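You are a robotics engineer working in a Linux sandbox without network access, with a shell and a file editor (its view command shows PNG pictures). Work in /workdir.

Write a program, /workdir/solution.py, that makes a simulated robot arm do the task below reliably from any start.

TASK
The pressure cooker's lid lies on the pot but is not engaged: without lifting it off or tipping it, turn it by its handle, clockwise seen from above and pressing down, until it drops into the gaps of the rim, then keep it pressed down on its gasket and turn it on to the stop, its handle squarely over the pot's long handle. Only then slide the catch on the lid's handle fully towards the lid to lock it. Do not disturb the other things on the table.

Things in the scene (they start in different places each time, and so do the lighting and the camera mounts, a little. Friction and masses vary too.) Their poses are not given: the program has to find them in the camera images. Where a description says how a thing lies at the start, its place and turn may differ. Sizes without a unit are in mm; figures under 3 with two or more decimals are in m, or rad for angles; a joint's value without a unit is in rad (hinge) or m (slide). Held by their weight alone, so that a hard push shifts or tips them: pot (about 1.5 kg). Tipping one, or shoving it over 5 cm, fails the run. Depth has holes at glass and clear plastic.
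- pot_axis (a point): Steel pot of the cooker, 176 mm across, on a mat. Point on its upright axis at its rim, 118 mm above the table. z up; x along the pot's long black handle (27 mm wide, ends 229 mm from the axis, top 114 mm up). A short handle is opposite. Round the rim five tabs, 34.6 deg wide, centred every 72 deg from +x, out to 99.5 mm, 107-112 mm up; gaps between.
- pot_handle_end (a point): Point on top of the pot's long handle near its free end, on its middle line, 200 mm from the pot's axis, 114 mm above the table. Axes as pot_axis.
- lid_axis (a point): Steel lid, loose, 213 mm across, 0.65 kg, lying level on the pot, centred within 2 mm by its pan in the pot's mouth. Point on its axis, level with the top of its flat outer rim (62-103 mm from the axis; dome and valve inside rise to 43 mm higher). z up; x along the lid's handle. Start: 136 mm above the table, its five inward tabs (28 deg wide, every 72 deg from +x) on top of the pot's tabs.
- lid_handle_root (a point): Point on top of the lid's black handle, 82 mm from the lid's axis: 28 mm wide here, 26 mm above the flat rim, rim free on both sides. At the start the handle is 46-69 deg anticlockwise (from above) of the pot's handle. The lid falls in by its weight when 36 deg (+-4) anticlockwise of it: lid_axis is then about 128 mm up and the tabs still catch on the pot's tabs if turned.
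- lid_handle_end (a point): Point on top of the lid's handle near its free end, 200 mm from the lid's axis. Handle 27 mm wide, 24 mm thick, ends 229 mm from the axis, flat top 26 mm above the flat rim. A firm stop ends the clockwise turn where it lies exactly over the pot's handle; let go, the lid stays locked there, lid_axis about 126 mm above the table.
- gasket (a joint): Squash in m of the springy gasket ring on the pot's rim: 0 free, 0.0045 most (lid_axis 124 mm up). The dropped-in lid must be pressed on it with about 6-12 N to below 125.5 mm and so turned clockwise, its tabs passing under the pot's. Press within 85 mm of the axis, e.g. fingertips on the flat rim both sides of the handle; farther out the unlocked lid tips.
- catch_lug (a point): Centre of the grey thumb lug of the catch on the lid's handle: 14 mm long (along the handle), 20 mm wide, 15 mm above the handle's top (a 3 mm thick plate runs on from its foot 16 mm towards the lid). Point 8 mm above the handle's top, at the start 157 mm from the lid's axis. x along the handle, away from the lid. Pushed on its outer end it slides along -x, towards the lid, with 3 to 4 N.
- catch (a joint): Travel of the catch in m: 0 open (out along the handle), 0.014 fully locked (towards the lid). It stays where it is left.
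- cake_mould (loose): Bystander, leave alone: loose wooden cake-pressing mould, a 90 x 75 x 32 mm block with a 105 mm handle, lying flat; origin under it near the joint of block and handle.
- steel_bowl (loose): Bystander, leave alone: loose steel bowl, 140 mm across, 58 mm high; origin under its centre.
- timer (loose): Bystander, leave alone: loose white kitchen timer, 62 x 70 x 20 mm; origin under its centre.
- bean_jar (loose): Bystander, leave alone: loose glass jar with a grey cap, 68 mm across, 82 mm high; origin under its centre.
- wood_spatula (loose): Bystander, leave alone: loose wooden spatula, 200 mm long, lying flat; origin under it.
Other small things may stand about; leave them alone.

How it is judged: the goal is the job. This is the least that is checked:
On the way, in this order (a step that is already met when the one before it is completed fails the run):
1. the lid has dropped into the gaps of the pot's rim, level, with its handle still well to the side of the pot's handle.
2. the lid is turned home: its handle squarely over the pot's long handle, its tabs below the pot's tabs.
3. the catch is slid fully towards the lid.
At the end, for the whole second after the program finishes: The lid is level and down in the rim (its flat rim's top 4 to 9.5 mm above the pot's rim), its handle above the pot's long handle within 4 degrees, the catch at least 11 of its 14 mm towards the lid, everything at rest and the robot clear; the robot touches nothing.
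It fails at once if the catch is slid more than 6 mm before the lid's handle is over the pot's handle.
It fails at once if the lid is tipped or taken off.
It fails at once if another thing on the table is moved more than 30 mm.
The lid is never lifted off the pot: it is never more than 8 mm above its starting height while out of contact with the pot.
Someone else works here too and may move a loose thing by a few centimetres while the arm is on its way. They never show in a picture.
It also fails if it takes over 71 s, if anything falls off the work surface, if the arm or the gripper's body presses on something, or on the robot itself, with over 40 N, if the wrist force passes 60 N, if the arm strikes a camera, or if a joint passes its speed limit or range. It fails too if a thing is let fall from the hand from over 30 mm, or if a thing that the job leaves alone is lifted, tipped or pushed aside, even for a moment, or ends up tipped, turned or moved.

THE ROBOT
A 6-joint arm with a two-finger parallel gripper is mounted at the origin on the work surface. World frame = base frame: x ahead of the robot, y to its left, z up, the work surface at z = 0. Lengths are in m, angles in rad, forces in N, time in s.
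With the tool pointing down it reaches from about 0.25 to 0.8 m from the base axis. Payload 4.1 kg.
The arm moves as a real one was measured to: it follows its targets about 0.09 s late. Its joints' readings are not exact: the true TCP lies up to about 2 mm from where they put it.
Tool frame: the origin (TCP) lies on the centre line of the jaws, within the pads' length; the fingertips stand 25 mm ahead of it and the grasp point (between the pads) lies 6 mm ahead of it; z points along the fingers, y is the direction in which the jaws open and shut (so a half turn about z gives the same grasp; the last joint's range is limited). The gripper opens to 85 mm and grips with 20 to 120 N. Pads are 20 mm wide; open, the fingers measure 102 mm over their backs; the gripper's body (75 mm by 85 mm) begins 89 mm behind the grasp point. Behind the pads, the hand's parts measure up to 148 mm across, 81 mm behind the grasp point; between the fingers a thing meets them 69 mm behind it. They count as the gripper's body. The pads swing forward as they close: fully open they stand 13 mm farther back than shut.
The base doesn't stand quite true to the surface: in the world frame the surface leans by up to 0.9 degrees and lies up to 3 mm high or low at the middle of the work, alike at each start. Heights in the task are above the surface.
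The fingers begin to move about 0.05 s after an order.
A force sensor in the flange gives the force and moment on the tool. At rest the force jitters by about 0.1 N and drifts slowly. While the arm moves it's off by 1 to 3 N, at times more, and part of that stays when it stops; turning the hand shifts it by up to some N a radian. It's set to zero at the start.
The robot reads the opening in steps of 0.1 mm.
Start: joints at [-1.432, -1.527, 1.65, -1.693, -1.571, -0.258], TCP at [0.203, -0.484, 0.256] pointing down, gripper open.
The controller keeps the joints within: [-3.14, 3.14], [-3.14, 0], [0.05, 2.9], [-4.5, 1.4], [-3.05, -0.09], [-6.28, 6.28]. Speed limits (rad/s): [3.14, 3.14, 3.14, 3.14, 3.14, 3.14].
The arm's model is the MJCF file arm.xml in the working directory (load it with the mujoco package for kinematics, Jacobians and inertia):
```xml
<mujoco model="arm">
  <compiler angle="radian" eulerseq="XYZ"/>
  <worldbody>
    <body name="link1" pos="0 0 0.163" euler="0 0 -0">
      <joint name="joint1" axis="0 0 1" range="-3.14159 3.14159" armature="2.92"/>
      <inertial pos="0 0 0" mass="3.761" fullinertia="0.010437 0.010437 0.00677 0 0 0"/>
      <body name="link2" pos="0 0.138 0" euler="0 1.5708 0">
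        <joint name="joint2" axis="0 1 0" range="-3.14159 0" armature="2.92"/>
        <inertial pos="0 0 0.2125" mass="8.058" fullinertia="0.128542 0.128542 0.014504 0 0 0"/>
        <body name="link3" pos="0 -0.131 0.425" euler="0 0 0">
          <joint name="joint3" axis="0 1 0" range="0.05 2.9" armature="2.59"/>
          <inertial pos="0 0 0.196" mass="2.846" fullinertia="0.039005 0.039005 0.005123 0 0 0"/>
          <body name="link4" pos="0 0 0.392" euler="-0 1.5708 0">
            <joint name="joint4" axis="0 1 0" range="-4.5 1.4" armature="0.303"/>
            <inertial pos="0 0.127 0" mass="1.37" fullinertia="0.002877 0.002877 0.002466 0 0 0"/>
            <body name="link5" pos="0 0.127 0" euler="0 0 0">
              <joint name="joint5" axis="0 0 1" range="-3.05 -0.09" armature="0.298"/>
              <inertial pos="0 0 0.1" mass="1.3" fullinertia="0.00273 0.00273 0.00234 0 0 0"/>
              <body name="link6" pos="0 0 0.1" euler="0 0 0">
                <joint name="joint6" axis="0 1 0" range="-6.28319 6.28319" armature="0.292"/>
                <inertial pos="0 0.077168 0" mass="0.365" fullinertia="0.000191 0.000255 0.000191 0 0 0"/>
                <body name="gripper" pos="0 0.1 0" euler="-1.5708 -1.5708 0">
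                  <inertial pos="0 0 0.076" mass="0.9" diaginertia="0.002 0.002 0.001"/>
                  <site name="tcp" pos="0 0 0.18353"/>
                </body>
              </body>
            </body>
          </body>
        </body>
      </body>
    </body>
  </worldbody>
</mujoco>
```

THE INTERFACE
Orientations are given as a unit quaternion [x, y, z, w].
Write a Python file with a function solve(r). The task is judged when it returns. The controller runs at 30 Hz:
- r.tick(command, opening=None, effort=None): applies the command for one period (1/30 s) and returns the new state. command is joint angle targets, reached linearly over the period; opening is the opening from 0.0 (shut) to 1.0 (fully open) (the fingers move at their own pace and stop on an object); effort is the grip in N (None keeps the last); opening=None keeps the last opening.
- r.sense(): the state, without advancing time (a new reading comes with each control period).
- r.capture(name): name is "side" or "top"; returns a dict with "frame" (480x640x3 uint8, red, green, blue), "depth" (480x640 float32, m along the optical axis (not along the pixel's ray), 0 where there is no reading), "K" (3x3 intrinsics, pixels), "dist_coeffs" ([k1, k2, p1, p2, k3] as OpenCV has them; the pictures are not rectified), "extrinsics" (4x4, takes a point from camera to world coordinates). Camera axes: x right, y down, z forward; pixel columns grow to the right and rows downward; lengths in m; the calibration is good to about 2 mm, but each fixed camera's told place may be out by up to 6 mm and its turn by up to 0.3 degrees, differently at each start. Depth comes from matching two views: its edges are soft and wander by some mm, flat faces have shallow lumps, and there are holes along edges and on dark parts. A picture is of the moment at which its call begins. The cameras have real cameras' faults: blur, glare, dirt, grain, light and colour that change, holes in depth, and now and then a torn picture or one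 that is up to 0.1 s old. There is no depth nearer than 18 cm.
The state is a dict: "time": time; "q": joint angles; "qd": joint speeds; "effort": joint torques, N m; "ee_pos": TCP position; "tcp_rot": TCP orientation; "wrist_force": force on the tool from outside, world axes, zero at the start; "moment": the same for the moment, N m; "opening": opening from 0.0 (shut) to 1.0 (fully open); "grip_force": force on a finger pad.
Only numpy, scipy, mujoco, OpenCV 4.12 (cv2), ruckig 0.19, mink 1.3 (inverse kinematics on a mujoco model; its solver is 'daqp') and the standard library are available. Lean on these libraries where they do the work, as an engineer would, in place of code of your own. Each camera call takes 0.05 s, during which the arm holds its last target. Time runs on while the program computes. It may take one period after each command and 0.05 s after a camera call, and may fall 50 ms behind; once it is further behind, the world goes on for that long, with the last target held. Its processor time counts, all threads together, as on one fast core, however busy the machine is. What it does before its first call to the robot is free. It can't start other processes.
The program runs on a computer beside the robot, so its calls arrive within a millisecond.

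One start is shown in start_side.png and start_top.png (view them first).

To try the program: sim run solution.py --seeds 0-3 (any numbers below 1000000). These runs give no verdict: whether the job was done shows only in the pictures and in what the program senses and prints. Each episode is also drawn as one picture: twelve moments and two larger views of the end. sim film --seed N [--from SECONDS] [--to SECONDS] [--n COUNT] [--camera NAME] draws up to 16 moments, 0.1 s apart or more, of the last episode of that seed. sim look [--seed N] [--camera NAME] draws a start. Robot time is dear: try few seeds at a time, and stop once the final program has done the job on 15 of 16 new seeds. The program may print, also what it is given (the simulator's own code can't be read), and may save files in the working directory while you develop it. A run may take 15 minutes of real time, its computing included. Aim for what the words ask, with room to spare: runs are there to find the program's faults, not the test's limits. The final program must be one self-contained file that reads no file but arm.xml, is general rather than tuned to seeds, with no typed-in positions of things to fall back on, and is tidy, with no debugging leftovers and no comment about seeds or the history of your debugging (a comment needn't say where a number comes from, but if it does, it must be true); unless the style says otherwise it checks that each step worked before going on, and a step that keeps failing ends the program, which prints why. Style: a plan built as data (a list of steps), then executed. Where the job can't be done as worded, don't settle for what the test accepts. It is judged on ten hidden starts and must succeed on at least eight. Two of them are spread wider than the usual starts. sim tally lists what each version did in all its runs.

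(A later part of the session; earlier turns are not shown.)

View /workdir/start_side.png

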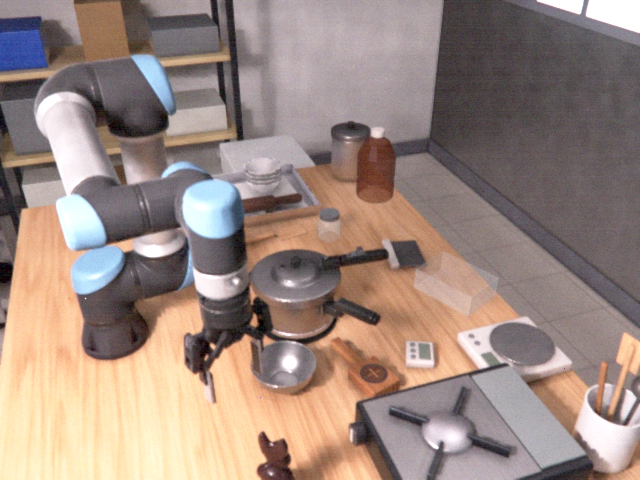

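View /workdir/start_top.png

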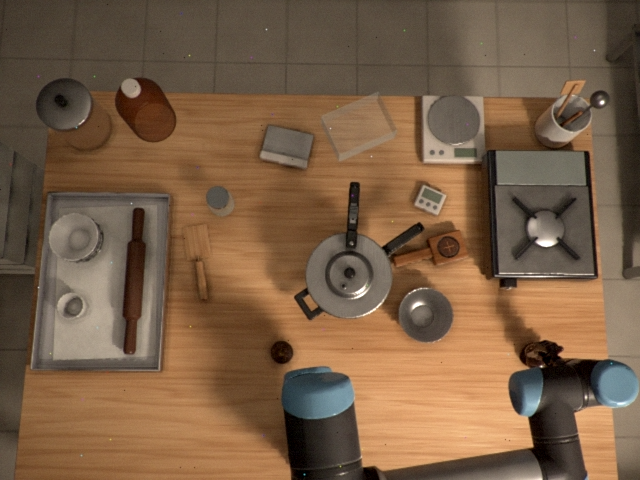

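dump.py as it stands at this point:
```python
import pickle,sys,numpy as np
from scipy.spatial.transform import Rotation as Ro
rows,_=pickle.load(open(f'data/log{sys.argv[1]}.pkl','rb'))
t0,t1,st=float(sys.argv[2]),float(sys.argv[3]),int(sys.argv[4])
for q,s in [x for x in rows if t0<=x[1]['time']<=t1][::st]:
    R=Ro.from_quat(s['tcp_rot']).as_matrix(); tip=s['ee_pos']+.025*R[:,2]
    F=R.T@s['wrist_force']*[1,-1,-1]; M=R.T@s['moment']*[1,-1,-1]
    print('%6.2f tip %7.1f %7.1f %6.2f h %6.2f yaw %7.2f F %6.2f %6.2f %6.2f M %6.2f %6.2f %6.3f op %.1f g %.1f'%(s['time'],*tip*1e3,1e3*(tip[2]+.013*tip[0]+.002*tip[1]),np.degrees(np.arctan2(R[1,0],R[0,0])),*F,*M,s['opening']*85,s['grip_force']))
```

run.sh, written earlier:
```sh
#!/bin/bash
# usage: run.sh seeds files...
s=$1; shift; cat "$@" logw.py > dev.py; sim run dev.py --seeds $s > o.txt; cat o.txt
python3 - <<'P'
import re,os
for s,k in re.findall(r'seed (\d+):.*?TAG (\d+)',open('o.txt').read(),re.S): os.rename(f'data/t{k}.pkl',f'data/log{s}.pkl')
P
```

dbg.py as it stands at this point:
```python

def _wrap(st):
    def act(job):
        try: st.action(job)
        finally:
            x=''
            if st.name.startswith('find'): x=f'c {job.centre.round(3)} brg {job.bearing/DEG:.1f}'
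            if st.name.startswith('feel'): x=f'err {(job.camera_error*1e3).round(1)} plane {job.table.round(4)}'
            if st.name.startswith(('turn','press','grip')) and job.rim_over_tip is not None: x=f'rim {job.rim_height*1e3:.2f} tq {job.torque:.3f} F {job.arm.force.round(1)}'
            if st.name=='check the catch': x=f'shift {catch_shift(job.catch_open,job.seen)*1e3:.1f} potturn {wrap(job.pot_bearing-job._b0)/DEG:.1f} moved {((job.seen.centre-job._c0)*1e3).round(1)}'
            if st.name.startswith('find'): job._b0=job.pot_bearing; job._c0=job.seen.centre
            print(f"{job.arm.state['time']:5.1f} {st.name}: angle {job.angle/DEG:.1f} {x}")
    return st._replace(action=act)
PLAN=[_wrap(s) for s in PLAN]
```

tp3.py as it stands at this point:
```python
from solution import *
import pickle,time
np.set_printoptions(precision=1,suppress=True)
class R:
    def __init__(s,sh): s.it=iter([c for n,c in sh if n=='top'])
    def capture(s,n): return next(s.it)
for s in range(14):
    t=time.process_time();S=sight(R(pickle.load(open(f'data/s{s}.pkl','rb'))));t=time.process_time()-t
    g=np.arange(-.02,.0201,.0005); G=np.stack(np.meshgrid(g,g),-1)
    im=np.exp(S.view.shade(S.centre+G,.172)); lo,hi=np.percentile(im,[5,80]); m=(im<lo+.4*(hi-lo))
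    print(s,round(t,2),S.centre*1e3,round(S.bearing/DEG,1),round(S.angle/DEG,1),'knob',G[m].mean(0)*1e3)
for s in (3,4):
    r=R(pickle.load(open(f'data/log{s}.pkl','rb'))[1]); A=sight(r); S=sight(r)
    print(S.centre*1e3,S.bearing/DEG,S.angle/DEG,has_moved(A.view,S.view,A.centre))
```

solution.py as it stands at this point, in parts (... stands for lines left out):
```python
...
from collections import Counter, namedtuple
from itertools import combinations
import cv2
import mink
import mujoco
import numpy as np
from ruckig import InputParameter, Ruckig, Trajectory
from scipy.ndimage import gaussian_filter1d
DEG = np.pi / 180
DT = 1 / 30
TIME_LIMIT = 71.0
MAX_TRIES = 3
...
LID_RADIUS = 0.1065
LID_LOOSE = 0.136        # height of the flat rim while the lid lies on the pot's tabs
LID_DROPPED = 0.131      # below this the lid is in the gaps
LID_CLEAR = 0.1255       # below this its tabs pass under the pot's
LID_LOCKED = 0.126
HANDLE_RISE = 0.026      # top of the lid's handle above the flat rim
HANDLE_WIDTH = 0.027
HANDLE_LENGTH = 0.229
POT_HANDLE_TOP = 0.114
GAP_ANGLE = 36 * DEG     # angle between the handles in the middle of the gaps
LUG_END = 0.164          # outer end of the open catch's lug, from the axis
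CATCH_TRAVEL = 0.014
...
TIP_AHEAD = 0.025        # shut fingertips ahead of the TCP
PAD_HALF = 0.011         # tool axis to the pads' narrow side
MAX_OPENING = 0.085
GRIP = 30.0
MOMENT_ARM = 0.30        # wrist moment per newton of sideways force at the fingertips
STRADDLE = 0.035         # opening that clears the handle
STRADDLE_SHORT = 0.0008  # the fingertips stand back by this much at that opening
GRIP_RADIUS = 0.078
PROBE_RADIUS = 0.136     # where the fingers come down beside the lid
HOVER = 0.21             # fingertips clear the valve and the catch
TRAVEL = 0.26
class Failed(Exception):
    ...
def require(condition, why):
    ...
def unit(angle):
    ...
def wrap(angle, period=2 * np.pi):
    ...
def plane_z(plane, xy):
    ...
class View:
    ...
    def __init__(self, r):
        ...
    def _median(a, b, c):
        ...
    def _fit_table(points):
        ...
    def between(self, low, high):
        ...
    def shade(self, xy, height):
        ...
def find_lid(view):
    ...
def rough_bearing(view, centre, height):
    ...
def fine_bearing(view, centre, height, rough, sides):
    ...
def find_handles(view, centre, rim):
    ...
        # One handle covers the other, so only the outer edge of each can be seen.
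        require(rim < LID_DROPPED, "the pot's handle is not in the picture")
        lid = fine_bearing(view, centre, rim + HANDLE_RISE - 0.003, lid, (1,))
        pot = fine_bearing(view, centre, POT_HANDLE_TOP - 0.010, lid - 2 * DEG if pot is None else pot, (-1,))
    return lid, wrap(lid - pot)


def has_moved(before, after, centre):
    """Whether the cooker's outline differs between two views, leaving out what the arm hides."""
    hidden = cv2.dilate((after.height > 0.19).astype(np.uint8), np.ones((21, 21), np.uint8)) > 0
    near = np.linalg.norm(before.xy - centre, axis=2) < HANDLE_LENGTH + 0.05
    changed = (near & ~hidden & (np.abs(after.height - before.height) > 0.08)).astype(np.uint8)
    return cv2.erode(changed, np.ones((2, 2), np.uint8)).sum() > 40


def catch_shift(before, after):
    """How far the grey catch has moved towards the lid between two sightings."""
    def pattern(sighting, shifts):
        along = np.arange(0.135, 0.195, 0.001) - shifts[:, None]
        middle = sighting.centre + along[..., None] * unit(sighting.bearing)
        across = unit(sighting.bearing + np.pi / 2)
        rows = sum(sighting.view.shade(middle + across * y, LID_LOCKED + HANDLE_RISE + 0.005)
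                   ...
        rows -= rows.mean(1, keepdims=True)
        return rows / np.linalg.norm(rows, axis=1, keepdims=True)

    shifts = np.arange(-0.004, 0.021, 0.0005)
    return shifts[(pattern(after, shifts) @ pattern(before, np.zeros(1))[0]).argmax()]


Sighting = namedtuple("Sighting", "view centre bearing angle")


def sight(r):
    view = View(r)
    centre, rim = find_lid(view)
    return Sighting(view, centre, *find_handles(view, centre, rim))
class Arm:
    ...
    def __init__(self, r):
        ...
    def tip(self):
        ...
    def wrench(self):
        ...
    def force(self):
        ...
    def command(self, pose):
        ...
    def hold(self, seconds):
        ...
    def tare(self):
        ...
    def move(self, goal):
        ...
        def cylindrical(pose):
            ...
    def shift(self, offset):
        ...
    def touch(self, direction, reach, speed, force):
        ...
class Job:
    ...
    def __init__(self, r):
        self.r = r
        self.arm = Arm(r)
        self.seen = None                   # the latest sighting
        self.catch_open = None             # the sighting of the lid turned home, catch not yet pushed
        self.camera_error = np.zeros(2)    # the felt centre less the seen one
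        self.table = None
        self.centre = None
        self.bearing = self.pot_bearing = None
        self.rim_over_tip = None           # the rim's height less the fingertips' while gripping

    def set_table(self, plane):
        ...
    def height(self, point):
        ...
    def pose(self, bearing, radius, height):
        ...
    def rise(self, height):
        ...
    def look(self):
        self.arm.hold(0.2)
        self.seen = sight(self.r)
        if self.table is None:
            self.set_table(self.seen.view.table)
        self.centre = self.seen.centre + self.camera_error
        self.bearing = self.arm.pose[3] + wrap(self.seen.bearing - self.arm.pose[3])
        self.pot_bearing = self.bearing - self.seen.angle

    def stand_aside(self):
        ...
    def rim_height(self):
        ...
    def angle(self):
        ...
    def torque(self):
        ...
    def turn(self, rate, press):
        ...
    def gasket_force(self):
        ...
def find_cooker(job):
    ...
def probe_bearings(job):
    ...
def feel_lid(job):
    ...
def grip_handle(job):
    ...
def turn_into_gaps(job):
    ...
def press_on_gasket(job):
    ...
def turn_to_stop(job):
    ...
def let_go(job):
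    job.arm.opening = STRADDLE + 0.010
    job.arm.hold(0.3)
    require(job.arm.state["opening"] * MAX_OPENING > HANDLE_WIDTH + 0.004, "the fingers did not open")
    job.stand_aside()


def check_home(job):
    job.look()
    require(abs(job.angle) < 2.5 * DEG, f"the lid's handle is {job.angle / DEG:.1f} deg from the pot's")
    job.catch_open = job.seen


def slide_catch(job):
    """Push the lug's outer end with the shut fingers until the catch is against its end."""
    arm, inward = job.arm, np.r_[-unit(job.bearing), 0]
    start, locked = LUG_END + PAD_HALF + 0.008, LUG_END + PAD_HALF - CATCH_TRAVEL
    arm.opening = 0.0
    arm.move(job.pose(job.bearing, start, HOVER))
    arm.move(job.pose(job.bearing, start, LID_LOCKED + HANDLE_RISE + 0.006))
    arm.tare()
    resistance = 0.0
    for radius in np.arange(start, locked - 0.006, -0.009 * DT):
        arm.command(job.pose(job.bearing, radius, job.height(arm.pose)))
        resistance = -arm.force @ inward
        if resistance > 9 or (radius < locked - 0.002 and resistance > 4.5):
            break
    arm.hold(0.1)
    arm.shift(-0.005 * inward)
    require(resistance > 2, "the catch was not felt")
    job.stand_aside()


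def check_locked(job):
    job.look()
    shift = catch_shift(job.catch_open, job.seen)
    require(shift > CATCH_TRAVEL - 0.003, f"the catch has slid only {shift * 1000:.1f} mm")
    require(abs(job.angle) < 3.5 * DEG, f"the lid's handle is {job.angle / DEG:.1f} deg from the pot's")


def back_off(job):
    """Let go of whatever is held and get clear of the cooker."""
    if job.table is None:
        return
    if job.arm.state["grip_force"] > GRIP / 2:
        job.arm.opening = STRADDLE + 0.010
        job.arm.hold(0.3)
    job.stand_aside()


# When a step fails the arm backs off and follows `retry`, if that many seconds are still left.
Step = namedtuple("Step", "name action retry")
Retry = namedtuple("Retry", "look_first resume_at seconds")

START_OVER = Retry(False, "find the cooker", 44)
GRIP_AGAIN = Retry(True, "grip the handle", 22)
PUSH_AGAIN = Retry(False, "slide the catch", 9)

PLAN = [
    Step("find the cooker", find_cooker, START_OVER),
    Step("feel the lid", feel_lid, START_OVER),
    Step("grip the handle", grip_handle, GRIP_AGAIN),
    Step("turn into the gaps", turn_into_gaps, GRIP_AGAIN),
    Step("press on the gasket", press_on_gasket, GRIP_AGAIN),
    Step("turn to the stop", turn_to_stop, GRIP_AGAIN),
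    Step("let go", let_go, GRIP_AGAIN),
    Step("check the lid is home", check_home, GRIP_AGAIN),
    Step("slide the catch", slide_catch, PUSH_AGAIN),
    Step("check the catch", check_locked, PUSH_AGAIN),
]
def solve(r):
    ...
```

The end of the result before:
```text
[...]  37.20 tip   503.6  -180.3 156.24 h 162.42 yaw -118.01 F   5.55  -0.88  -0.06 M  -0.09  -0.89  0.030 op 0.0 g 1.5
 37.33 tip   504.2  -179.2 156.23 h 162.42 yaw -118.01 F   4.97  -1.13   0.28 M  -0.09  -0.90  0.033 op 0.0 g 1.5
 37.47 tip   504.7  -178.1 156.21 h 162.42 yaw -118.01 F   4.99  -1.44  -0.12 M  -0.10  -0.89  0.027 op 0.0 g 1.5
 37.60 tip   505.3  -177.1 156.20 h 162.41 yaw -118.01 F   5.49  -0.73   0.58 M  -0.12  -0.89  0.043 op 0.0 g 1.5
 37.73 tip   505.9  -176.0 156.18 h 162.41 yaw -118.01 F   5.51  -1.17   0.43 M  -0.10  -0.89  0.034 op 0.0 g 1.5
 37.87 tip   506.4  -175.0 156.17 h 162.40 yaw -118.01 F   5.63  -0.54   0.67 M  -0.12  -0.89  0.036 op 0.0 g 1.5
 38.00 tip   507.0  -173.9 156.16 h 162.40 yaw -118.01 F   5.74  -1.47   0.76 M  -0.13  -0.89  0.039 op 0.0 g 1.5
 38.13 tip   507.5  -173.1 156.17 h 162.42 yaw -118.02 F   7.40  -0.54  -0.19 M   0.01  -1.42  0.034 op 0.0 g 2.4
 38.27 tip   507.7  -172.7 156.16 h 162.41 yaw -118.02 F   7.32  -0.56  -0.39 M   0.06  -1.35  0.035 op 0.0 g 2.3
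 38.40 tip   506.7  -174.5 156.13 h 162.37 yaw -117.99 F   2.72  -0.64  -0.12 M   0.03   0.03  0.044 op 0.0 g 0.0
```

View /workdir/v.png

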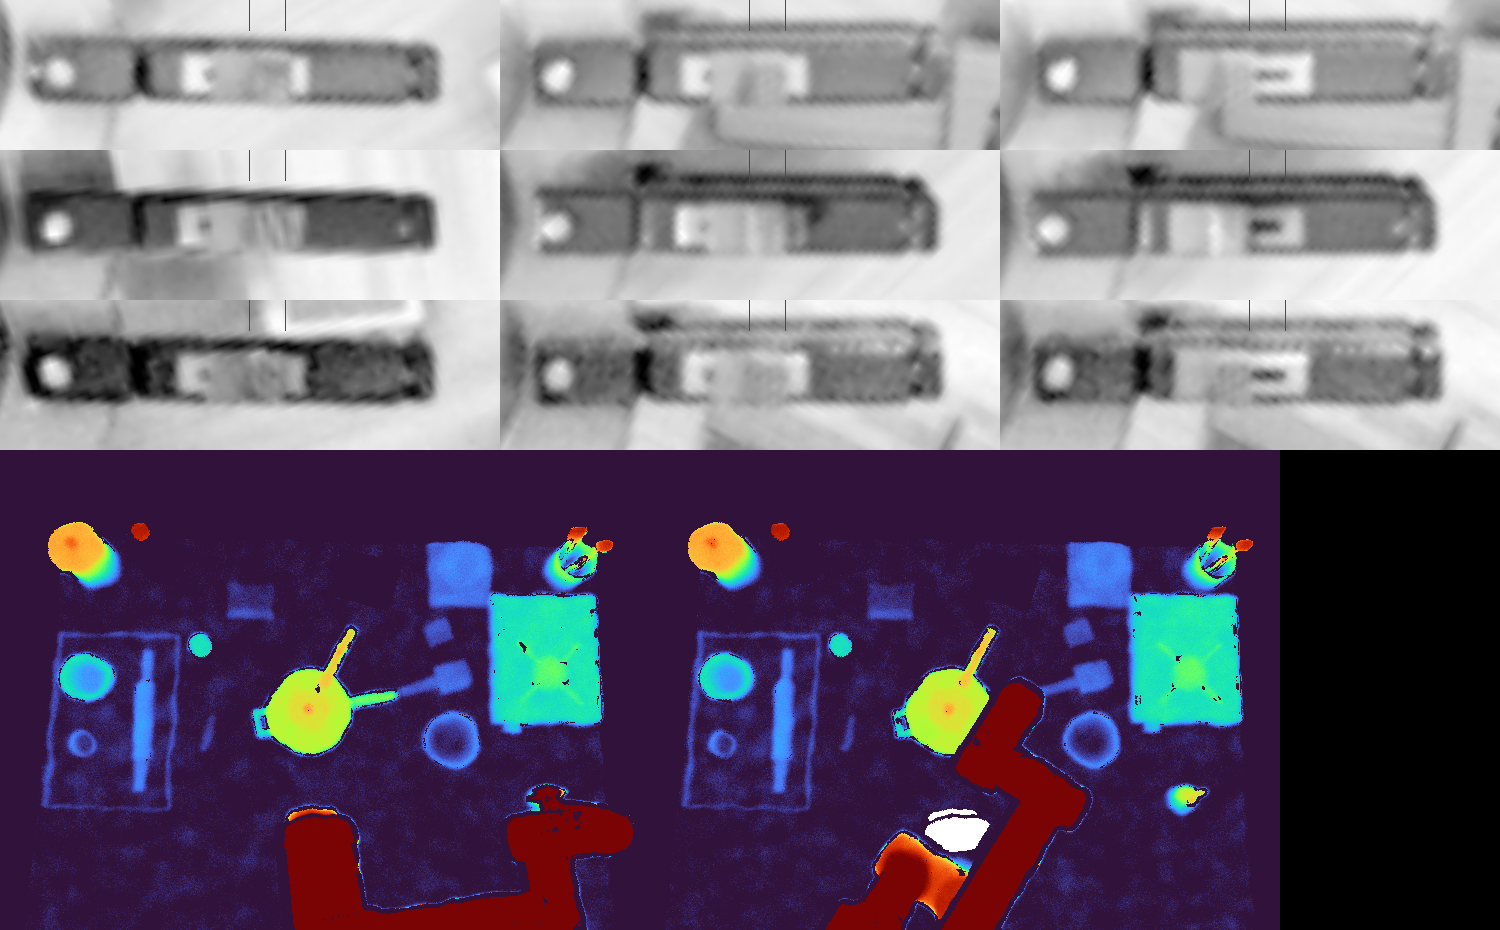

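```bash
cd /workdir; python3 dump.py 1 38.1 38.45 1; echo; python3 dump.py 1 23.4 31.3 4; echo; python3 dump.py 0 23.5 31.9 6; for s in 0 1 2; do python3 dump.py $s 3 20 1 | awk '$NF>0.1' | head -6; done
```

```text
 38.10 tip   574.0    52.7 154.16 h 161.73 yaw  -48.32 F   3.11   3.15  -1.29 M   0.03  -0.95  0.051 op 0.0 g 1.5
 38.13 tip   573.8    52.9 154.16 h 161.72 yaw  -48.32 F   3.11   3.34  -1.44 M   0.03  -0.96  0.046 op 0.0 g 1.5
 38.17 tip   573.7    53.1 154.16 h 161.72 yaw  -48.32 F   4.62   3.75  -1.48 M   0.09  -1.49  0.048 op 0.0 g 2.5
 38.20 tip   573.5    53.3 154.18 h 161.75 yaw  -48.32 F   4.36   3.50  -2.14 M   0.04  -1.31  0.050 op 0.0 g 2.1
 38.23 tip   573.4    53.5 154.17 h 161.73 yaw  -48.32 F   4.14   3.69  -1.99 M   0.04  -1.22  0.052 op 0.0 g 2.0
 38.27 tip   573.3    53.6 154.17 h 161.73 yaw  -48.32 F   4.20   3.32  -1.88 M   0.05  -1.25  0.058 op 0.0 g 2.0
 38.30 tip   573.2    53.6 154.17 h 161.73 yaw  -48.32 F   4.29   3.43  -1.85 M   0.05  -1.27  0.056 op 0.0 g 2.1
 38.33 tip   573.2    53.6 154.18 h 161.74 yaw  -48.32 F   3.92   3.37  -1.84 M   0.03  -1.18  0.052 op 0.0 g 1.9
 38.37 tip   573.3    53.4 154.15 h 161.71 yaw  -48.32 F   1.52   2.64  -0.83 M  -0.11  -0.39  0.060 op 0.0 g 0.6
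 38.40 tip   573.6    53.2 154.14 h 161.70 yaw  -48.31 F   0.08   3.09  -0.43 M   0.05   0.07  0.053 op 0.0 g 0.0
 38.43 tip   574.2    52.6 154.15 h 161.72 yaw  -48.30 F  -0.05   3.03  -0.08 M   0.05   0.03  0.054 op 0.0 g 0.0

 23.42 tip   546.9   182.5 132.05 h 139.53 yaw    8.20 F   4.15   8.81   0.60 M   0.05  -0.06  0.162 op 35.0 g 0.0
 23.55 tip   546.9   182.5 132.06 h 139.53 yaw    8.20 F   4.26   8.92   0.75 M   0.05  -0.06  0.161 op 35.0 g 0.0
 23.68 tip   546.9   182.5 132.06 h 139.53 yaw    8.20 F   3.95   9.07   0.30 M   0.04  -0.06  0.147 op 35.0 g 0.0
 23.82 tip   546.9   182.5 132.05 h 139.52 yaw    8.20 F   3.88   8.94   0.73 M   0.05  -0.06  0.164 op 31.0 g 0.0
 23.95 tip   546.9   182.5 132.17 h 139.65 yaw    8.19 F   2.86   9.51   4.51 M   0.08   0.34  0.007 op 26.8 g 20.5
 24.08 tip   547.0   182.5 132.29 h 139.77 yaw    8.19 F   3.65   9.22   3.06 M   0.03   0.11  0.060 op 26.2 g 30.2
 24.22 tip   547.0   182.5 132.29 h 139.76 yaw    8.19 F   3.50   9.49   3.11 M   0.02   0.11  0.061 op 26.2 g 30.2
 24.35 tip   547.0   182.5 132.28 h 139.76 yaw    8.19 F   3.06   9.04   4.12 M   0.01   0.23  0.063 op 26.2 g 30.2
 24.48 tip   547.0   182.5 132.28 h 139.75 yaw    8.19 F   3.50   9.28   3.81 M   0.02   0.16  0.055 op 26.2 g 30.2
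 24.62 tip   547.0   182.2 132.27 h 139.75 yaw    7.85 F   3.95   9.75   3.54 M   0.17  -0.04  0.312 op 26.2 g 30.2
 24.75 tip   547.3   180.2 132.27 h 139.75 yaw    6.41 F   4.18   9.19   3.46 M   0.00  -0.03  0.329 op 26.2 g 30.2
 24.88 tip   547.6   178.0 132.27 h 139.74 yaw    4.82 F   3.83   8.04   4.65 M  -0.00  -0.03  0.324 op 26.2 g 30.3
 25.02 tip   547.7   175.8 132.27 h 139.75 yaw    3.22 F   3.81   8.24   4.46 M  -0.00  -0.02  0.333 op 26.2 g 30.3
 25.15 tip   547.8   173.6 132.28 h 139.75 yaw    1.62 F   3.58   8.56   4.85 M  -0.00  -0.03  0.342 op 26.2 g 30.3
 25.28 tip   547.8   171.4 132.29 h 139.75 yaw    0.02 F   3.62   8.68   4.57 M   0.00  -0.02  0.333 op 26.2 g 30.3
 25.42 tip   547.8   169.2 132.29 h 139.75 yaw   -1.58 F   2.31   8.18   4.51 M   0.01  -0.02  0.323 op 26.2 g 30.3
 25.55 tip   547.7   167.0 132.29 h 139.74 yaw   -3.18 F   3.02   7.68   3.22 M   0.01  -0.02  0.323 op 26.2 g 30.3
 25.68 tip   547.5   164.9 132.26 h 139.71 yaw   -4.78 F   3.13   8.19   4.00 M   0.01  -0.02  0.328 op 26.2 g 30.3
 25.82 tip   547.3   162.7 132.14 h 139.58 yaw   -6.34 F   2.21   8.12   1.64 M  -0.02  -0.08  0.283 op 26.2 g 30.0
 25.95 tip   546.6   160.8 131.24 h 138.66 yaw   -7.73 F   2.80   8.05  -5.29 M  -0.01  -0.41  0.172 op 26.2 g 29.9
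 26.08 tip   546.4   159.2 129.87 h 137.29 yaw   -8.90 F   2.56   7.04  -5.64 M   0.05  -0.40  0.116 op 26.2 g 29.9
 26.22 tip   546.3   157.8 128.36 h 135.77 yaw   -9.89 F   2.19   7.76  -4.66 M  -0.02  -0.19  0.178 op 26.2 g 30.1
 26.35 tip   546.1   156.7 127.00 h 134.41 yaw  -10.71 F   2.53   6.66  -3.13 M  -0.13   0.02  0.226 op 26.2 g 30.2
 26.48 tip   546.1   156.3 125.49 h 132.90 yaw  -10.97 F   2.72   6.66  -1.43 M  -0.14   0.11  0.216 op 26.2 g 30.3
 26.62 tip   546.2   156.3 123.88 h 131.30 yaw  -10.98 F   1.99   6.55   2.72 M  -0.19   0.43  0.166 op 26.2 g 30.7
 26.75 tip   546.2   156.2 122.42 h 129.84 yaw  -10.99 F   0.86   5.97   5.72 M  -0.22   0.63  0.161 op 26.2 g 31.0
 26.88 tip   546.2   156.2 121.49 h 128.90 yaw  -10.99 F   1.31   6.35   7.59 M  -0.17   0.59  0.158 op 26.2 g 31.2
 27.02 tip   546.1   155.9 121.07 h 128.48 yaw  -11.30 F   1.91   7.87   8.41 M   0.09   0.38  0.358 op 26.2 g 31.3
 27.15 tip   545.6   154.1 121.02 h 128.43 yaw  -12.62 F   2.15   6.29   8.08 M  -0.01   0.36  0.361 op 26.2 g 31.3
 27.28 tip   545.1   152.2 121.04 h 128.43 yaw  -14.07 F   1.48   6.82   7.78 M  -0.03   0.36  0.369 op 26.2 g 31.3
 27.42 tip   544.5   150.2 121.04 h 128.41 yaw  -15.54 F   1.64   7.34   8.17 M  -0.02   0.36  0.370 op 26.2 g 31.3
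 27.55 tip   543.9   148.3 121.04 h 128.41 yaw  -17.01 F   1.61   6.58   8.30 M  -0.02   0.36  0.365 op 26.2 g 31.3
 27.68 tip   543.2   146.4 121.05 h 128.40 yaw  -18.47 F   1.41   6.25   9.00 M  -0.02   0.35  0.356 op 26.2 g 31.3
 27.82 tip   542.4   144.6 121.07 h 128.41 yaw  -19.94 F   1.10   6.71   8.75 M  -0.01   0.35  0.367 op 26.2 g 31.3
 27.95 tip   541.6   142.7 121.09 h 128.41 yaw  -21.41 F   0.86   6.54   7.92 M  -0.01   0.36  0.366 op 26.2 g 31.3
 28.08 tip   540.8   140.9 121.08 h 128.40 yaw  -22.87 F   1.72   6.57   8.45 M  -0.01   0.36  0.361 op 26.2 g 31.3
 28.22 tip   539.9   139.1 121.10 h 128.39 yaw  -24.34 F   1.15   6.88   7.95 M  -0.01   0.36  0.359 op 26.2 g 31.3
 28.35 tip   539.0   137.3 121.11 h 128.39 yaw  -25.81 F   1.61   5.97   8.57 M  -0.02   0.35  0.348 op 26.2 g 31.3
 28.48 tip   538.0   135.5 121.12 h 128.39 yaw  -27.27 F   0.98   5.58   8.86 M  -0.02   0.36  0.339 op 26.2 g 31.3
 28.62 tip   537.0   133.8 121.14 h 128.39 yaw  -28.74 F   0.69   5.68   8.11 M  -0.01   0.36  0.343 op 26.2 g 31.3
 28.75 tip   535.9   132.0 121.15 h 128.39 yaw  -30.21 F   0.70   5.24   8.31 M  -0.01   0.36  0.331 op 26.2 g 31.3
 28.88 tip   534.8   130.4 121.17 h 128.38 yaw  -31.67 F   0.59   5.50   8.47 M  -0.01   0.37  0.343 op 26.2 g 31.3
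 29.02 tip   533.7   128.7 121.17 h 128.37 yaw  -33.14 F   0.77   5.70   8.55 M  -0.02   0.36  0.348 op 26.2 g 31.3
 29.15 tip   532.5   127.1 121.19 h 128.36 yaw  -34.61 F   0.47   5.82   8.15 M  -0.01   0.36  0.342 op 26.2 g 31.3
 29.28 tip   531.3   125.5 121.21 h 128.36 yaw  -36.07 F  -0.07   4.86   8.55 M  -0.01   0.36  0.326 op 26.2 g 31.3
 29.42 tip   530.0   123.9 121.22 h 128.36 yaw  -37.54 F   0.15   4.71   8.34 M  -0.01   0.37  0.325 op 26.2 g 31.3
 29.55 tip   528.7   122.4 121.25 h 128.36 yaw  -39.01 F   0.27   4.98   8.91 M  -0.01   0.36  0.327 op 26.2 g 31.3
 29.68 tip   527.3   120.9 121.28 h 128.38 yaw  -40.47 F   0.31   4.80   8.18 M   0.01   0.36  0.319 op 26.2 g 31.3
 29.82 tip   525.9   119.4 121.30 h 128.38 yaw  -41.92 F  -0.12   3.66   7.97 M  -0.00   0.37  0.309 op 26.2 g 31.3
 29.95 tip   524.7   118.2 121.32 h 128.38 yaw  -43.21 F   0.18   4.34   8.20 M  -0.01   0.36  0.309 op 26.2 g 31.3
 30.08 tip   523.6   117.2 121.33 h 128.37 yaw  -44.28 F  -0.21   3.23   9.00 M   0.00   0.35  0.300 op 26.2 g 31.3
 30.22 tip   522.8   116.3 121.38 h 128.41 yaw  -45.16 F   0.10   4.30   8.14 M   0.02   0.18  0.319 op 26.2 g 31.3
 30.35 tip   522.0   115.6 121.40 h 128.42 yaw  -45.89 F   0.80   4.07   8.50 M   0.02   0.09  0.318 op 26.2 g 31.3
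 30.48 tip   521.4   115.1 121.41 h 128.42 yaw  -46.49 F   0.68   4.79   8.29 M   0.04   0.04  0.333 op 26.2 g 31.3
 30.62 tip   520.9   114.5 121.41 h 128.42 yaw  -47.04 F   1.20   4.03   8.67 M   0.04   0.02  0.319 op 26.2 g 31.3
 30.75 tip   520.4   114.1 121.45 h 128.44 yaw  -47.57 F   0.22   4.51   8.16 M   0.21   0.08  0.366 op 26.2 g 31.3
 30.88 tip   519.8   113.7 121.43 h 128.41 yaw  -48.10 F   0.38   4.06   8.96 M   0.11   0.17  0.398 op 26.2 g 31.4
 31.02 tip   519.4   113.3 121.44 h 128.42 yaw  -48.51 F   0.57   3.77   8.53 M   0.10   0.19  0.383 op 26.2 g 31.3
 31.15 tip   519.4   113.3 121.42 h 128.40 yaw  -48.58 F  -0.58   5.68   6.33 M   0.84  -0.09  0.049 op 32.2 g 3.7
 31.28 tip   518.8   113.2 120.78 h 127.75 yaw  -48.58 F   0.17   2.52  -0.01 M   0.03  -0.01  0.046 op 44.9 g 0.0

 23.52 tip   622.1  -107.8 132.30 h 140.17 yaw  -60.40 F  -1.64  -1.32  -0.06 M  -0.02   0.05  0.008 op 35.0 g 0.0
 23.72 tip   622.0  -107.8 132.30 h 140.17 yaw  -60.40 F  -1.41  -1.30  -0.14 M  -0.02   0.03  0.007 op 35.0 g 0.0
 23.92 tip   622.0  -107.8 132.29 h 140.16 yaw  -60.40 F  -1.12  -1.45  -0.10 M  -0.02   0.03  0.002 op 32.0 g 0.0
 24.12 tip   622.2  -107.8 132.67 h 140.54 yaw  -60.39 F  -2.12  -1.23   0.78 M   0.04   0.30  0.079 op 26.4 g 29.7
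 24.32 tip   622.2  -107.8 132.68 h 140.56 yaw  -60.39 F  -1.88  -0.85   3.16 M   0.07   0.31  0.077 op 26.4 g 30.1
 24.52 tip   622.2  -107.7 132.68 h 140.55 yaw  -60.39 F  -1.85  -1.29   3.69 M   0.00   0.31  0.085 op 26.4 g 30.1
 24.72 tip   622.1  -107.8 132.68 h 140.55 yaw  -60.51 F  -0.98  -0.72   3.15 M   0.22   0.06  0.193 op 26.4 g 30.1
 24.92 tip   619.6  -109.1 132.71 h 140.55 yaw  -62.58 F  -0.96  -0.97   3.88 M  -0.01   0.07  0.228 op 26.4 g 30.2
 25.12 tip   616.7  -110.6 132.75 h 140.55 yaw  -64.97 F  -0.39  -0.39   3.69 M   0.03   0.06  0.233 op 26.4 g 30.2
 25.32 tip   613.7  -111.9 132.80 h 140.56 yaw  -67.37 F  -0.65  -0.11   4.34 M   0.02   0.07  0.228 op 26.4 g 30.1
 25.52 tip   610.7  -113.1 132.85 h 140.56 yaw  -69.77 F  -0.01   0.25   4.02 M   0.04   0.04  0.229 op 26.4 g 30.2
 25.72 tip   607.6  -114.1 132.89 h 140.56 yaw  -72.17 F  -0.52   0.16   4.62 M   0.06   0.04  0.228 op 26.4 g 30.1
 25.92 tip   604.5  -115.0 132.94 h 140.57 yaw  -74.57 F   0.20   1.42   3.51 M   0.08   0.03  0.212 op 26.4 g 30.1
 26.12 tip   601.4  -115.8 132.98 h 140.56 yaw  -76.97 F   1.09   1.66   3.72 M   0.08   0.00  0.214 op 26.4 g 30.1
 26.32 tip   598.2  -116.5 132.99 h 140.54 yaw  -79.37 F   1.12   1.46   3.09 M   0.06   0.02  0.213 op 26.4 g 30.1
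 26.52 tip   595.0  -117.0 132.76 h 140.26 yaw  -81.71 F   0.67   1.64  -0.83 M   0.04   0.02  0.156 op 26.4 g 29.6
 26.72 tip   592.0  -117.2 131.30 h 138.76 yaw  -83.64 F   0.51   2.94  -6.03 M   0.19  -0.13 -0.015 op 26.2 g 30.4
 26.92 tip   590.0  -117.5 129.22 h 136.65 yaw  -85.15 F   1.35   2.21  -4.37 M  -0.07   0.00  0.108 op 26.2 g 30.5
 27.12 tip   588.8  -117.6 127.52 h 134.94 yaw  -86.10 F   1.44   2.61  -2.89 M  -0.15   0.18  0.168 op 26.2 g 30.7
 27.32 tip   588.8  -117.6 125.05 h 132.46 yaw  -86.17 F   1.74   1.98   0.64 M  -0.34   0.20  0.109 op 26.2 g 31.0
 27.52 tip   588.8  -117.7 122.79 h 130.21 yaw  -86.18 F   1.24   0.79   5.94 M  -0.71   0.26  0.110 op 26.2 g 31.5
 27.72 tip   588.4  -117.7 121.88 h 129.30 yaw  -86.49 F   1.47   3.00   7.07 M  -0.12   0.30  0.310 op 26.2 g 31.7
 27.92 tip   585.7  -117.7 121.87 h 129.25 yaw  -88.53 F   1.60   3.63   7.32 M  -0.02   0.38  0.281 op 26.2 g 31.7
 28.12 tip   582.7  -117.6 121.87 h 129.21 yaw  -90.73 F   1.36   3.76   7.58 M  -0.00   0.37  0.288 op 26.2 g 31.7
 28.32 tip   579.7  -117.3 121.85 h 129.15 yaw  -92.93 F   1.35   4.34   7.35 M   0.01   0.36  0.290 op 26.2 g 31.7
 28.52 tip   576.8  -117.0 121.85 h 129.11 yaw  -95.13 F   2.54   4.98   7.40 M   0.04   0.35  0.290 op 26.2 g 31.7
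 28.72 tip   573.8  -116.6 121.83 h 129.06 yaw  -97.32 F   1.05   6.03   7.49 M   0.06   0.38  0.299 op 26.2 g 31.7
 28.92 tip   570.9  -116.0 121.83 h 129.02 yaw  -99.52 F   2.06   5.75   7.56 M   0.06   0.36  0.296 op 26.2 g 31.7
 29.12 tip   568.0  -115.4 121.85 h 129.00 yaw -101.73 F   2.12   6.59   7.92 M   0.06   0.35  0.292 op 26.2 g 31.7
 29.32 tip   565.2  -114.6 121.86 h 128.98 yaw -103.92 F   1.89   6.63   7.95 M   0.08   0.36  0.299 op 26.2 g 31.7
 29.52 tip   562.3  -113.7 121.87 h 128.95 yaw -106.12 F   1.39   6.34   7.83 M   0.09   0.34  0.295 op 26.2 g 31.7
 29.72 tip   559.6  -112.7 121.87 h 128.92 yaw -108.32 F   1.59   7.71   7.20 M   0.12   0.36  0.309 op 26.2 g 31.7
 29.92 tip   556.8  -111.6 121.87 h 128.88 yaw -110.52 F   1.13   7.51   7.70 M   0.11   0.36  0.310 op 26.2 g 31.7
 30.12 tip   554.2  -110.4 121.88 h 128.86 yaw -112.72 F   1.70   8.27   8.24 M   0.14   0.36  0.310 op 26.2 g 31.7
 30.32 tip   551.5  -109.1 121.92 h 128.87 yaw -114.92 F   1.59   8.90   8.05 M   0.17   0.34  0.315 op 26.2 g 31.7
 30.52 tip   549.0  -107.8 121.93 h 128.86 yaw -117.10 F   2.29   9.61   8.17 M   0.20   0.17  0.317 op 26.2 g 31.7
 30.72 tip   546.9  -106.7 121.95 h 128.85 yaw -118.93 F   2.29   8.88   8.22 M   0.21   0.06  0.334 op 26.2 g 31.7
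 30.92 tip   545.3  -105.8 122.00 h 128.87 yaw -120.30 F   2.93   9.77   8.39 M   0.22   0.01  0.337 op 26.2 g 31.7
 31.12 tip   544.2  -105.1 122.03 h 128.90 yaw -121.33 F   2.78  10.13   7.67 M   0.23   0.02  0.337 op 26.2 g 31.7
 31.32 tip   543.3  -104.6 122.04 h 128.89 yaw -122.16 F   2.01  10.55   7.64 M   0.23   0.05  0.339 op 26.2 g 31.7
 31.52 tip   542.5  -104.0 122.04 h 128.88 yaw -122.96 F   1.95  10.66   7.94 M   0.35   0.14  0.411 op 26.2 g 31.8
 31.72 tip   541.8  -103.5 122.03 h 128.87 yaw -123.63 F   1.49  10.38   8.01 M   0.22   0.20  0.445 op 26.2 g 31.8
  4.48 tip   478.7   -94.7 121.35 h 127.38 yaw   27.40 F -17.58  -2.06  -0.39 M  -0.08   0.95  0.136 op 0.0 g 0.8
  4.52 tip   479.0   -94.6 121.33 h 127.37 yaw   27.40 F -17.43  -2.43  -0.12 M  -0.11   0.90  0.143 op 0.0 g 0.7
  4.55 tip   478.9   -94.7 121.34 h 127.37 yaw   27.40 F -16.28  -2.45  -0.09 M  -0.11   0.60  0.144 op 0.0 g 0.2
  7.95 tip   508.3   -79.3 133.71 h 140.16 yaw   27.40 F -16.64  -1.40   5.81 M   0.22   0.94  0.138 op -0.0 g 3.1
  7.98 tip   508.3   -79.3 133.69 h 140.14 yaw   27.40 F -17.96  -0.10   7.70 M   0.66   1.28  0.143 op -0.0 g 4.1
 12.88 tip   567.7    77.2 124.54 h 132.08 yaw  -82.60 F  -1.56   2.71   0.14 M   0.11   0.58  0.003 op 0.0 g 0.9
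  4.42 tip   491.1    55.5 119.78 h 126.28 yaw  -77.51 F   1.51  -1.40  -0.49 M  -0.00  -0.35 -0.021 op 0.0 g 0.5
  4.45 tip   491.0    55.8 119.79 h 126.28 yaw  -77.51 F   1.05  -1.67  -0.78 M   0.01  -0.27 -0.022 op 0.0 g 0.5
  7.85 tip   483.6    88.3 133.42 h 139.88 yaw  -77.50 F  -0.10  -1.07   1.69 M  -0.02  -0.02 -0.009 op 0.0 g 0.7
  7.88 tip   483.7    88.3 133.32 h 139.78 yaw  -77.50 F  -0.52  -3.30   7.86 M  -0.78   0.22 -0.024 op 0.0 g 3.7
  7.92 tip   483.7    88.3 133.28 h 139.75 yaw  -77.50 F  -0.61  -3.84   9.50 M  -0.86   0.24 -0.016 op 0.0 g 4.6
  7.95 tip   483.7    88.3 133.43 h 139.89 yaw  -77.50 F   0.39  -1.32   1.75 M  -0.21   0.02 -0.013 op 0.0 g 0.6
  4.48 tip   489.2  -102.0 127.95 h 134.10 yaw -146.90 F   4.36  -0.18   1.05 M   0.02  -0.38  0.036 op 0.0 g 0.7
  4.52 tip   489.5  -101.9 127.94 h 134.10 yaw -146.90 F   3.92  -0.35   1.14 M   0.01  -0.28  0.039 op 0.0 g 0.7
  8.95 tip   517.1   -83.8 133.58 h 140.13 yaw -146.90 F   4.72  -1.67   6.21 M  -0.57  -0.49  0.045 op 0.0 g 3.2
  8.98 tip   517.1   -83.8 133.55 h 140.10 yaw -146.90 F   5.44  -2.59   8.83 M  -0.88  -0.73  0.047 op 0.0 g 4.5
  9.02 tip   517.1   -83.8 133.69 h 140.24 yaw -146.90 F   4.03  -0.76   1.12 M  -0.29  -0.15  0.048 op 0.0 g 0.6
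 13.15 tip   581.1    82.6 124.46 h 132.18 yaw  -86.90 F   0.66  -0.47   0.11 M   0.02   0.15  0.022 op 0.0 g 0.3
```

```bash
cd /workdir; python3 - <<'E'
s=open('solution.py').read()
def cut(a,b,new):
    global s
    i=s.index(a); j=s.index(b,i); s=s[:i]+new+s[j:]
cut('def has_moved','Sighting =','''def has_moved(before, after, centre):
    """Whether the lid's outline differs between two views, leaving out the arm and what it hides."""
    arm = (before.height > 0.19) | (after.height > 0.19)
    clear = cv2.dilate(arm.astype(np.uint8), np.ones((21, 21), np.uint8)) == 0
    near = np.linalg.norm(before.xy - centre, axis=2) < LID_RADIUS + 0.06
    changed = near & clear & (np.abs(after.height - before.height) > 0.09)
    return cv2.erode(changed.astype(np.uint8), np.ones((2, 2), np.uint8)).sum() > 40


''')
cut('        self.catch_open = None','        self.camera_error','')
cut('def check_home','def back_off','''def check_home(job):
    job.arm.hold(0.2)
    job.seen = sight(job.r)
    require(abs(job.seen.angle) < 2.5 * DEG, f"the lid's handle is {job.seen.angle / DEG:.1f} deg from the pot's")
    job.camera_error = job.centre - job.seen.centre


def slide_catch(job):
    """Push the lug's outer end with the shut fingers until the force steps up at the end of its travel."""
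    arm, out = job.arm, np.r_[unit(job.bearing), 0]
    locked = LUG_END + PAD_HALF - CATCH_TRAVEL
    start = locked + CATCH_TRAVEL + 0.008

    def pose(radius):
        # The stroke slopes down, so that the pads' friction presses the pot onto its mat.
        return job.pose(job.bearing, radius, LID_LOCKED + HANDLE_RISE + 0.005 + 0.2 * (radius - locked))

    arm.opening = 0.0
    arm.move(job.pose(job.bearing, start, HOVER))
    arm.move(pose(start))
    arm.tare()
    places, forces = [], []
    for radius in np.arange(start, locked - 0.008, -0.008 * DT):
        arm.command(pose(radius))
        force, place = arm.force @ out, (arm.tip[:2] - job.centre) @ out[:2]
        require(force < 12, "the catch resists with too much force")
        if force < 1.2:
            continue
        places.append(place)
        forces.append(force)
        far_enough = places[0] - place > CATCH_TRAVEL - 0.001 or place < locked - 0.002
        if far_enough and len(forces) > 4 and min(forces[-2:]) > np.median(forces) + 0.5:
            return
    require(places, "the catch was not felt")
    require(places[0] < locked + 0.002, "the end of the catch's travel was not felt")


def withdraw(job):
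    job.arm.shift(np.r_[0.005 * unit(job.bearing), 0])
    job.rise(TRAVEL)
    job.arm.hold(0.3)
    require(job.height(job.arm.tip) > HOVER, "the hand is not clear of the cooker")


''')
s=s.replace('''Retry(False, "slide the catch", 9)''','''Retry(True, "slide the catch", 9)''')
s=s.replace('''    Step("check the catch", check_locked, PUSH_AGAIN),''','''    Step("withdraw", withdraw, Retry(False, "withdraw", 2)),''')
s=s.replace('''        job.arm.hold(0.3)
    job.stand_aside()


# When''','''        job.arm.hold(0.3)
    else:
        job.arm.shift(np.r_[np.clip(0.001 * job.arm.force[:2], -0.003, 0.003), 0])
    job.stand_aside()


# When''')
open('solution.py','w').write(s)
E
cat > dbg.py <<'E'

def _wrap(st):
    def act(job):
        T=[];F=[]; cmd=job.arm.command
        def spy(p):
            cmd(p)
            if st.name=='turn to the stop': T.append((job.angle/DEG,job.torque,job.rim_height*1e3,job.arm.force[2]))
            if st.name=='slide the catch': F.append(((job.arm.tip[:2]-job.centre)@unit(job.bearing),job.arm.force[:2]@unit(job.bearing),job.arm.force[2],job.arm.state['grip_force']))
        job.arm.command=spy
        try: st.action(job)
        finally:
            job.arm.command=cmd; x=''
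            if st.name.startswith('find'): x=f'c {job.centre.round(3)} brg {job.bearing/DEG:.1f} angle {job.angle/DEG:.1f}'; job._b0=job.pot_bearing; job._c0=job.seen.centre
            if st.name.startswith('feel'): x=f'err {(job.camera_error*1e3).round(1)} plane {job.table.round(4)}'
            if st.name.startswith('press'): x=f'at {job.angle/DEG:.1f} rim {job.rim_height*1e3:.2f}'
            if T:
                T=np.array(T); m=T[(T[:,0]>4)&(T[:,0]<12),1]
                x=f'end {job.angle/DEG:.1f} tq {np.median(m) if len(m) else 0:.3f}->{T[-5:,1].mean():.3f} rim {T[5:,2].min():.2f}..{T[5:,2].max():.2f} Fz {np.median(T[:,3]):.1f}'
            if st.name.startswith('check'): x=f'seen angle {job.seen.angle/DEG:.1f}'
            if F:
                F=np.array(F); F=F[F[:,3]>.3]
                if len(F): x=f'r {F[0,0]*1e3:.1f}->{F[-1,0]*1e3:.1f} F {np.median(F[:,1]):.2f}->{F[-2:,1].round(2)} Fz {np.median(F[:,2]):.1f}'
            if st.name=='withdraw':
                t=job.arm.state['time']; job.stand_aside(); job.look(); x=f'(done {t:.1f}) angle {job.angle/DEG:.1f} potturn {wrap(job.pot_bearing-job._b0)/DEG:.1f} moved {((job.seen.centre-job._c0)*1e3).round(1)}'
            if x: print(f"{job.arm.state['time']:5.1f} {st.name}: {x}")
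    return st._replace(action=act)
PLAN=[_wrap(s) for s in PLAN]
E
cat > ends.py <<'E'
from solution import *
import pickle,sys
class R:
    def __init__(s,sh): s.it=iter(sh)
    def capture(s,n): return next(s.it)[1]
rows=[]
for s in sys.argv[1:]:
    sh=pickle.load(open(f'data/log{s}.pkl','rb'))[1]; row=[]
    for k in (sh[-6:-3],sh[-3:]):
        S=sight(R(k))
        al,ac=np.meshgrid(np.arange(.05,.25,.0005),np.arange(-.03,.03,.0005))
        im=S.view.shade(S.centre+al[...,None]*unit(S.bearing)+ac[...,None]*unit(S.bearing+np.pi/2),.157)
        im=cv2.cvtColor(cv2.normalize(im,None,0,255,cv2.NORM_MINMAX).astype(np.uint8),8)
        cv2.putText(im,s,(3,15),0,.5,(0,0,255)); row.append(im)
    rows.append(np.hstack(row))
cv2.imwrite('v.png',np.vstack(rows))
E
./run.sh 2-5 solution.py dbg.py; python3 ends.py 2 3 4 5
```

View /workdir/v.png

```text
seed 2: ran (42.33 s, 0.06 s of it while the program computed)
  peaks (forces smoothed over 0.04 s; joint_speed as a share of its limit): {'wrist_N': 9.41, 'joint_speed': 0.67}
  printed:
      0.2 find the cooker: c [ 0.592 -0.035] brg -69.6 angle 47.3
     20.9 feel the lid: err [-6.6 -0.3] plane [-0.0137 -0.0047  0.0043]
     26.7 press on the gasket: at 36.5 rim 124.87
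     30.9 turn to the stop: end -1.1 tq 0.295->0.373 rim 123.79..124.20 Fz 7.8
     33.3 check the lid is home: seen angle -0.3
     38.4 slide the catch: r 173.9->159.7 F 2.99->[4.38 5.79] Fz 3.1
     40.9 withdraw: (done 39.6) angle -0.3 potturn -1.3 moved [-2.   2.5]
    The lid is turned home and the catch is locked.
    TAG 726536
seed 3: ran (43.57 s)
  peaks (forces smoothed over 0.04 s; joint_speed as a share of its limit): {'wrist_N': 8.3, 'joint_speed': 0.45}
  printed:
      0.2 find the cooker: c [0.442 0.037] brg -27.0 angle 49.8
     22.1 feel the lid: err [1.2 5.9] plane [-0.0148 -0.0046  0.0049]
     28.1 press on the gasket: at 36.4 rim 124.85
     32.2 turn to the stop: end -1.1 tq 0.252->0.379 rim 124.39..124.48 Fz 7.9
     34.6 check the lid is home: seen angle -0.1
     39.6 slide the catch: r 174.6->160.3 F 3.03->[4.33 6.14] Fz 2.9
     42.1 withdraw: (done 40.9) angle -0.1 potturn -0.3 moved [-2.2  1.4]
    The lid is turned home and the catch is locked.
    TAG 30670
seed 4: ran (41.37 s)
  peaks (forces smoothed over 0.04 s; joint_speed as a share of its limit): {'wrist_N': 8.74, 'joint_speed': 0.65}
  printed:
      0.2 find the cooker: c [ 0.568 -0.002] brg -68.3 angle 50.1
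     19.5 feel the lid: err [2.4 2.4] plane [-0.0141 -0.0045  0.0045]
     25.7 press on the gasket: at 36.5 rim 124.86
     29.8 turn to the stop: end -1.1 tq 0.266->0.351 rim 124.04..124.38 Fz 7.7
     32.2 check the lid is home: seen angle 0.0
     37.4 slide the catch: r 174.1->159.7 F 3.06->[5.44 6.66] Fz 2.3
     39.9 withdraw: (done 38.6) angle 0.0 potturn -0.7 moved [-2.2  3.9]
    The lid is turned home and the catch is locked.
    TAG 686790
seed 5: ran (43.4 s)
  peaks (forces smoothed over 0.04 s; joint_speed as a share of its limit): {'wrist_N': 8.07, 'joint_speed': 0.55}
  printed:
      0.2 find the cooker: c [0.506 0.031] brg -54.4 angle 47.1
     21.7 feel the lid: err [2.  0.3] plane [-0.0146 -0.0048  0.0048]
     27.7 press on the gasket: at 36.2 rim 124.85
     31.8 turn to the stop: end -1.2 tq 0.231->0.287 rim 123.95..124.38 Fz 7.7
     34.2 check the lid is home: seen angle -0.5
     39.4 slide the catch: r 173.9->159.5 F 3.23->[5.87 5.55] Fz 2.4
     42.0 withdraw: (done 40.7) angle -0.4 potturn -0.6 moved [-1.3  1.6]
    The lid is turned home and the catch is locked.
    TAG 559682
seed 2 drawn, picture: /workdir/pics/film_25_2.png
seed 3 drawn, picture: /workdir/pics/film_25_3.png
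seed 4 drawn, picture: /workdir/pics/film_25_4.png
seed 5 drawn, picture: /workdir/pics/film_25_5.png
4 run
```

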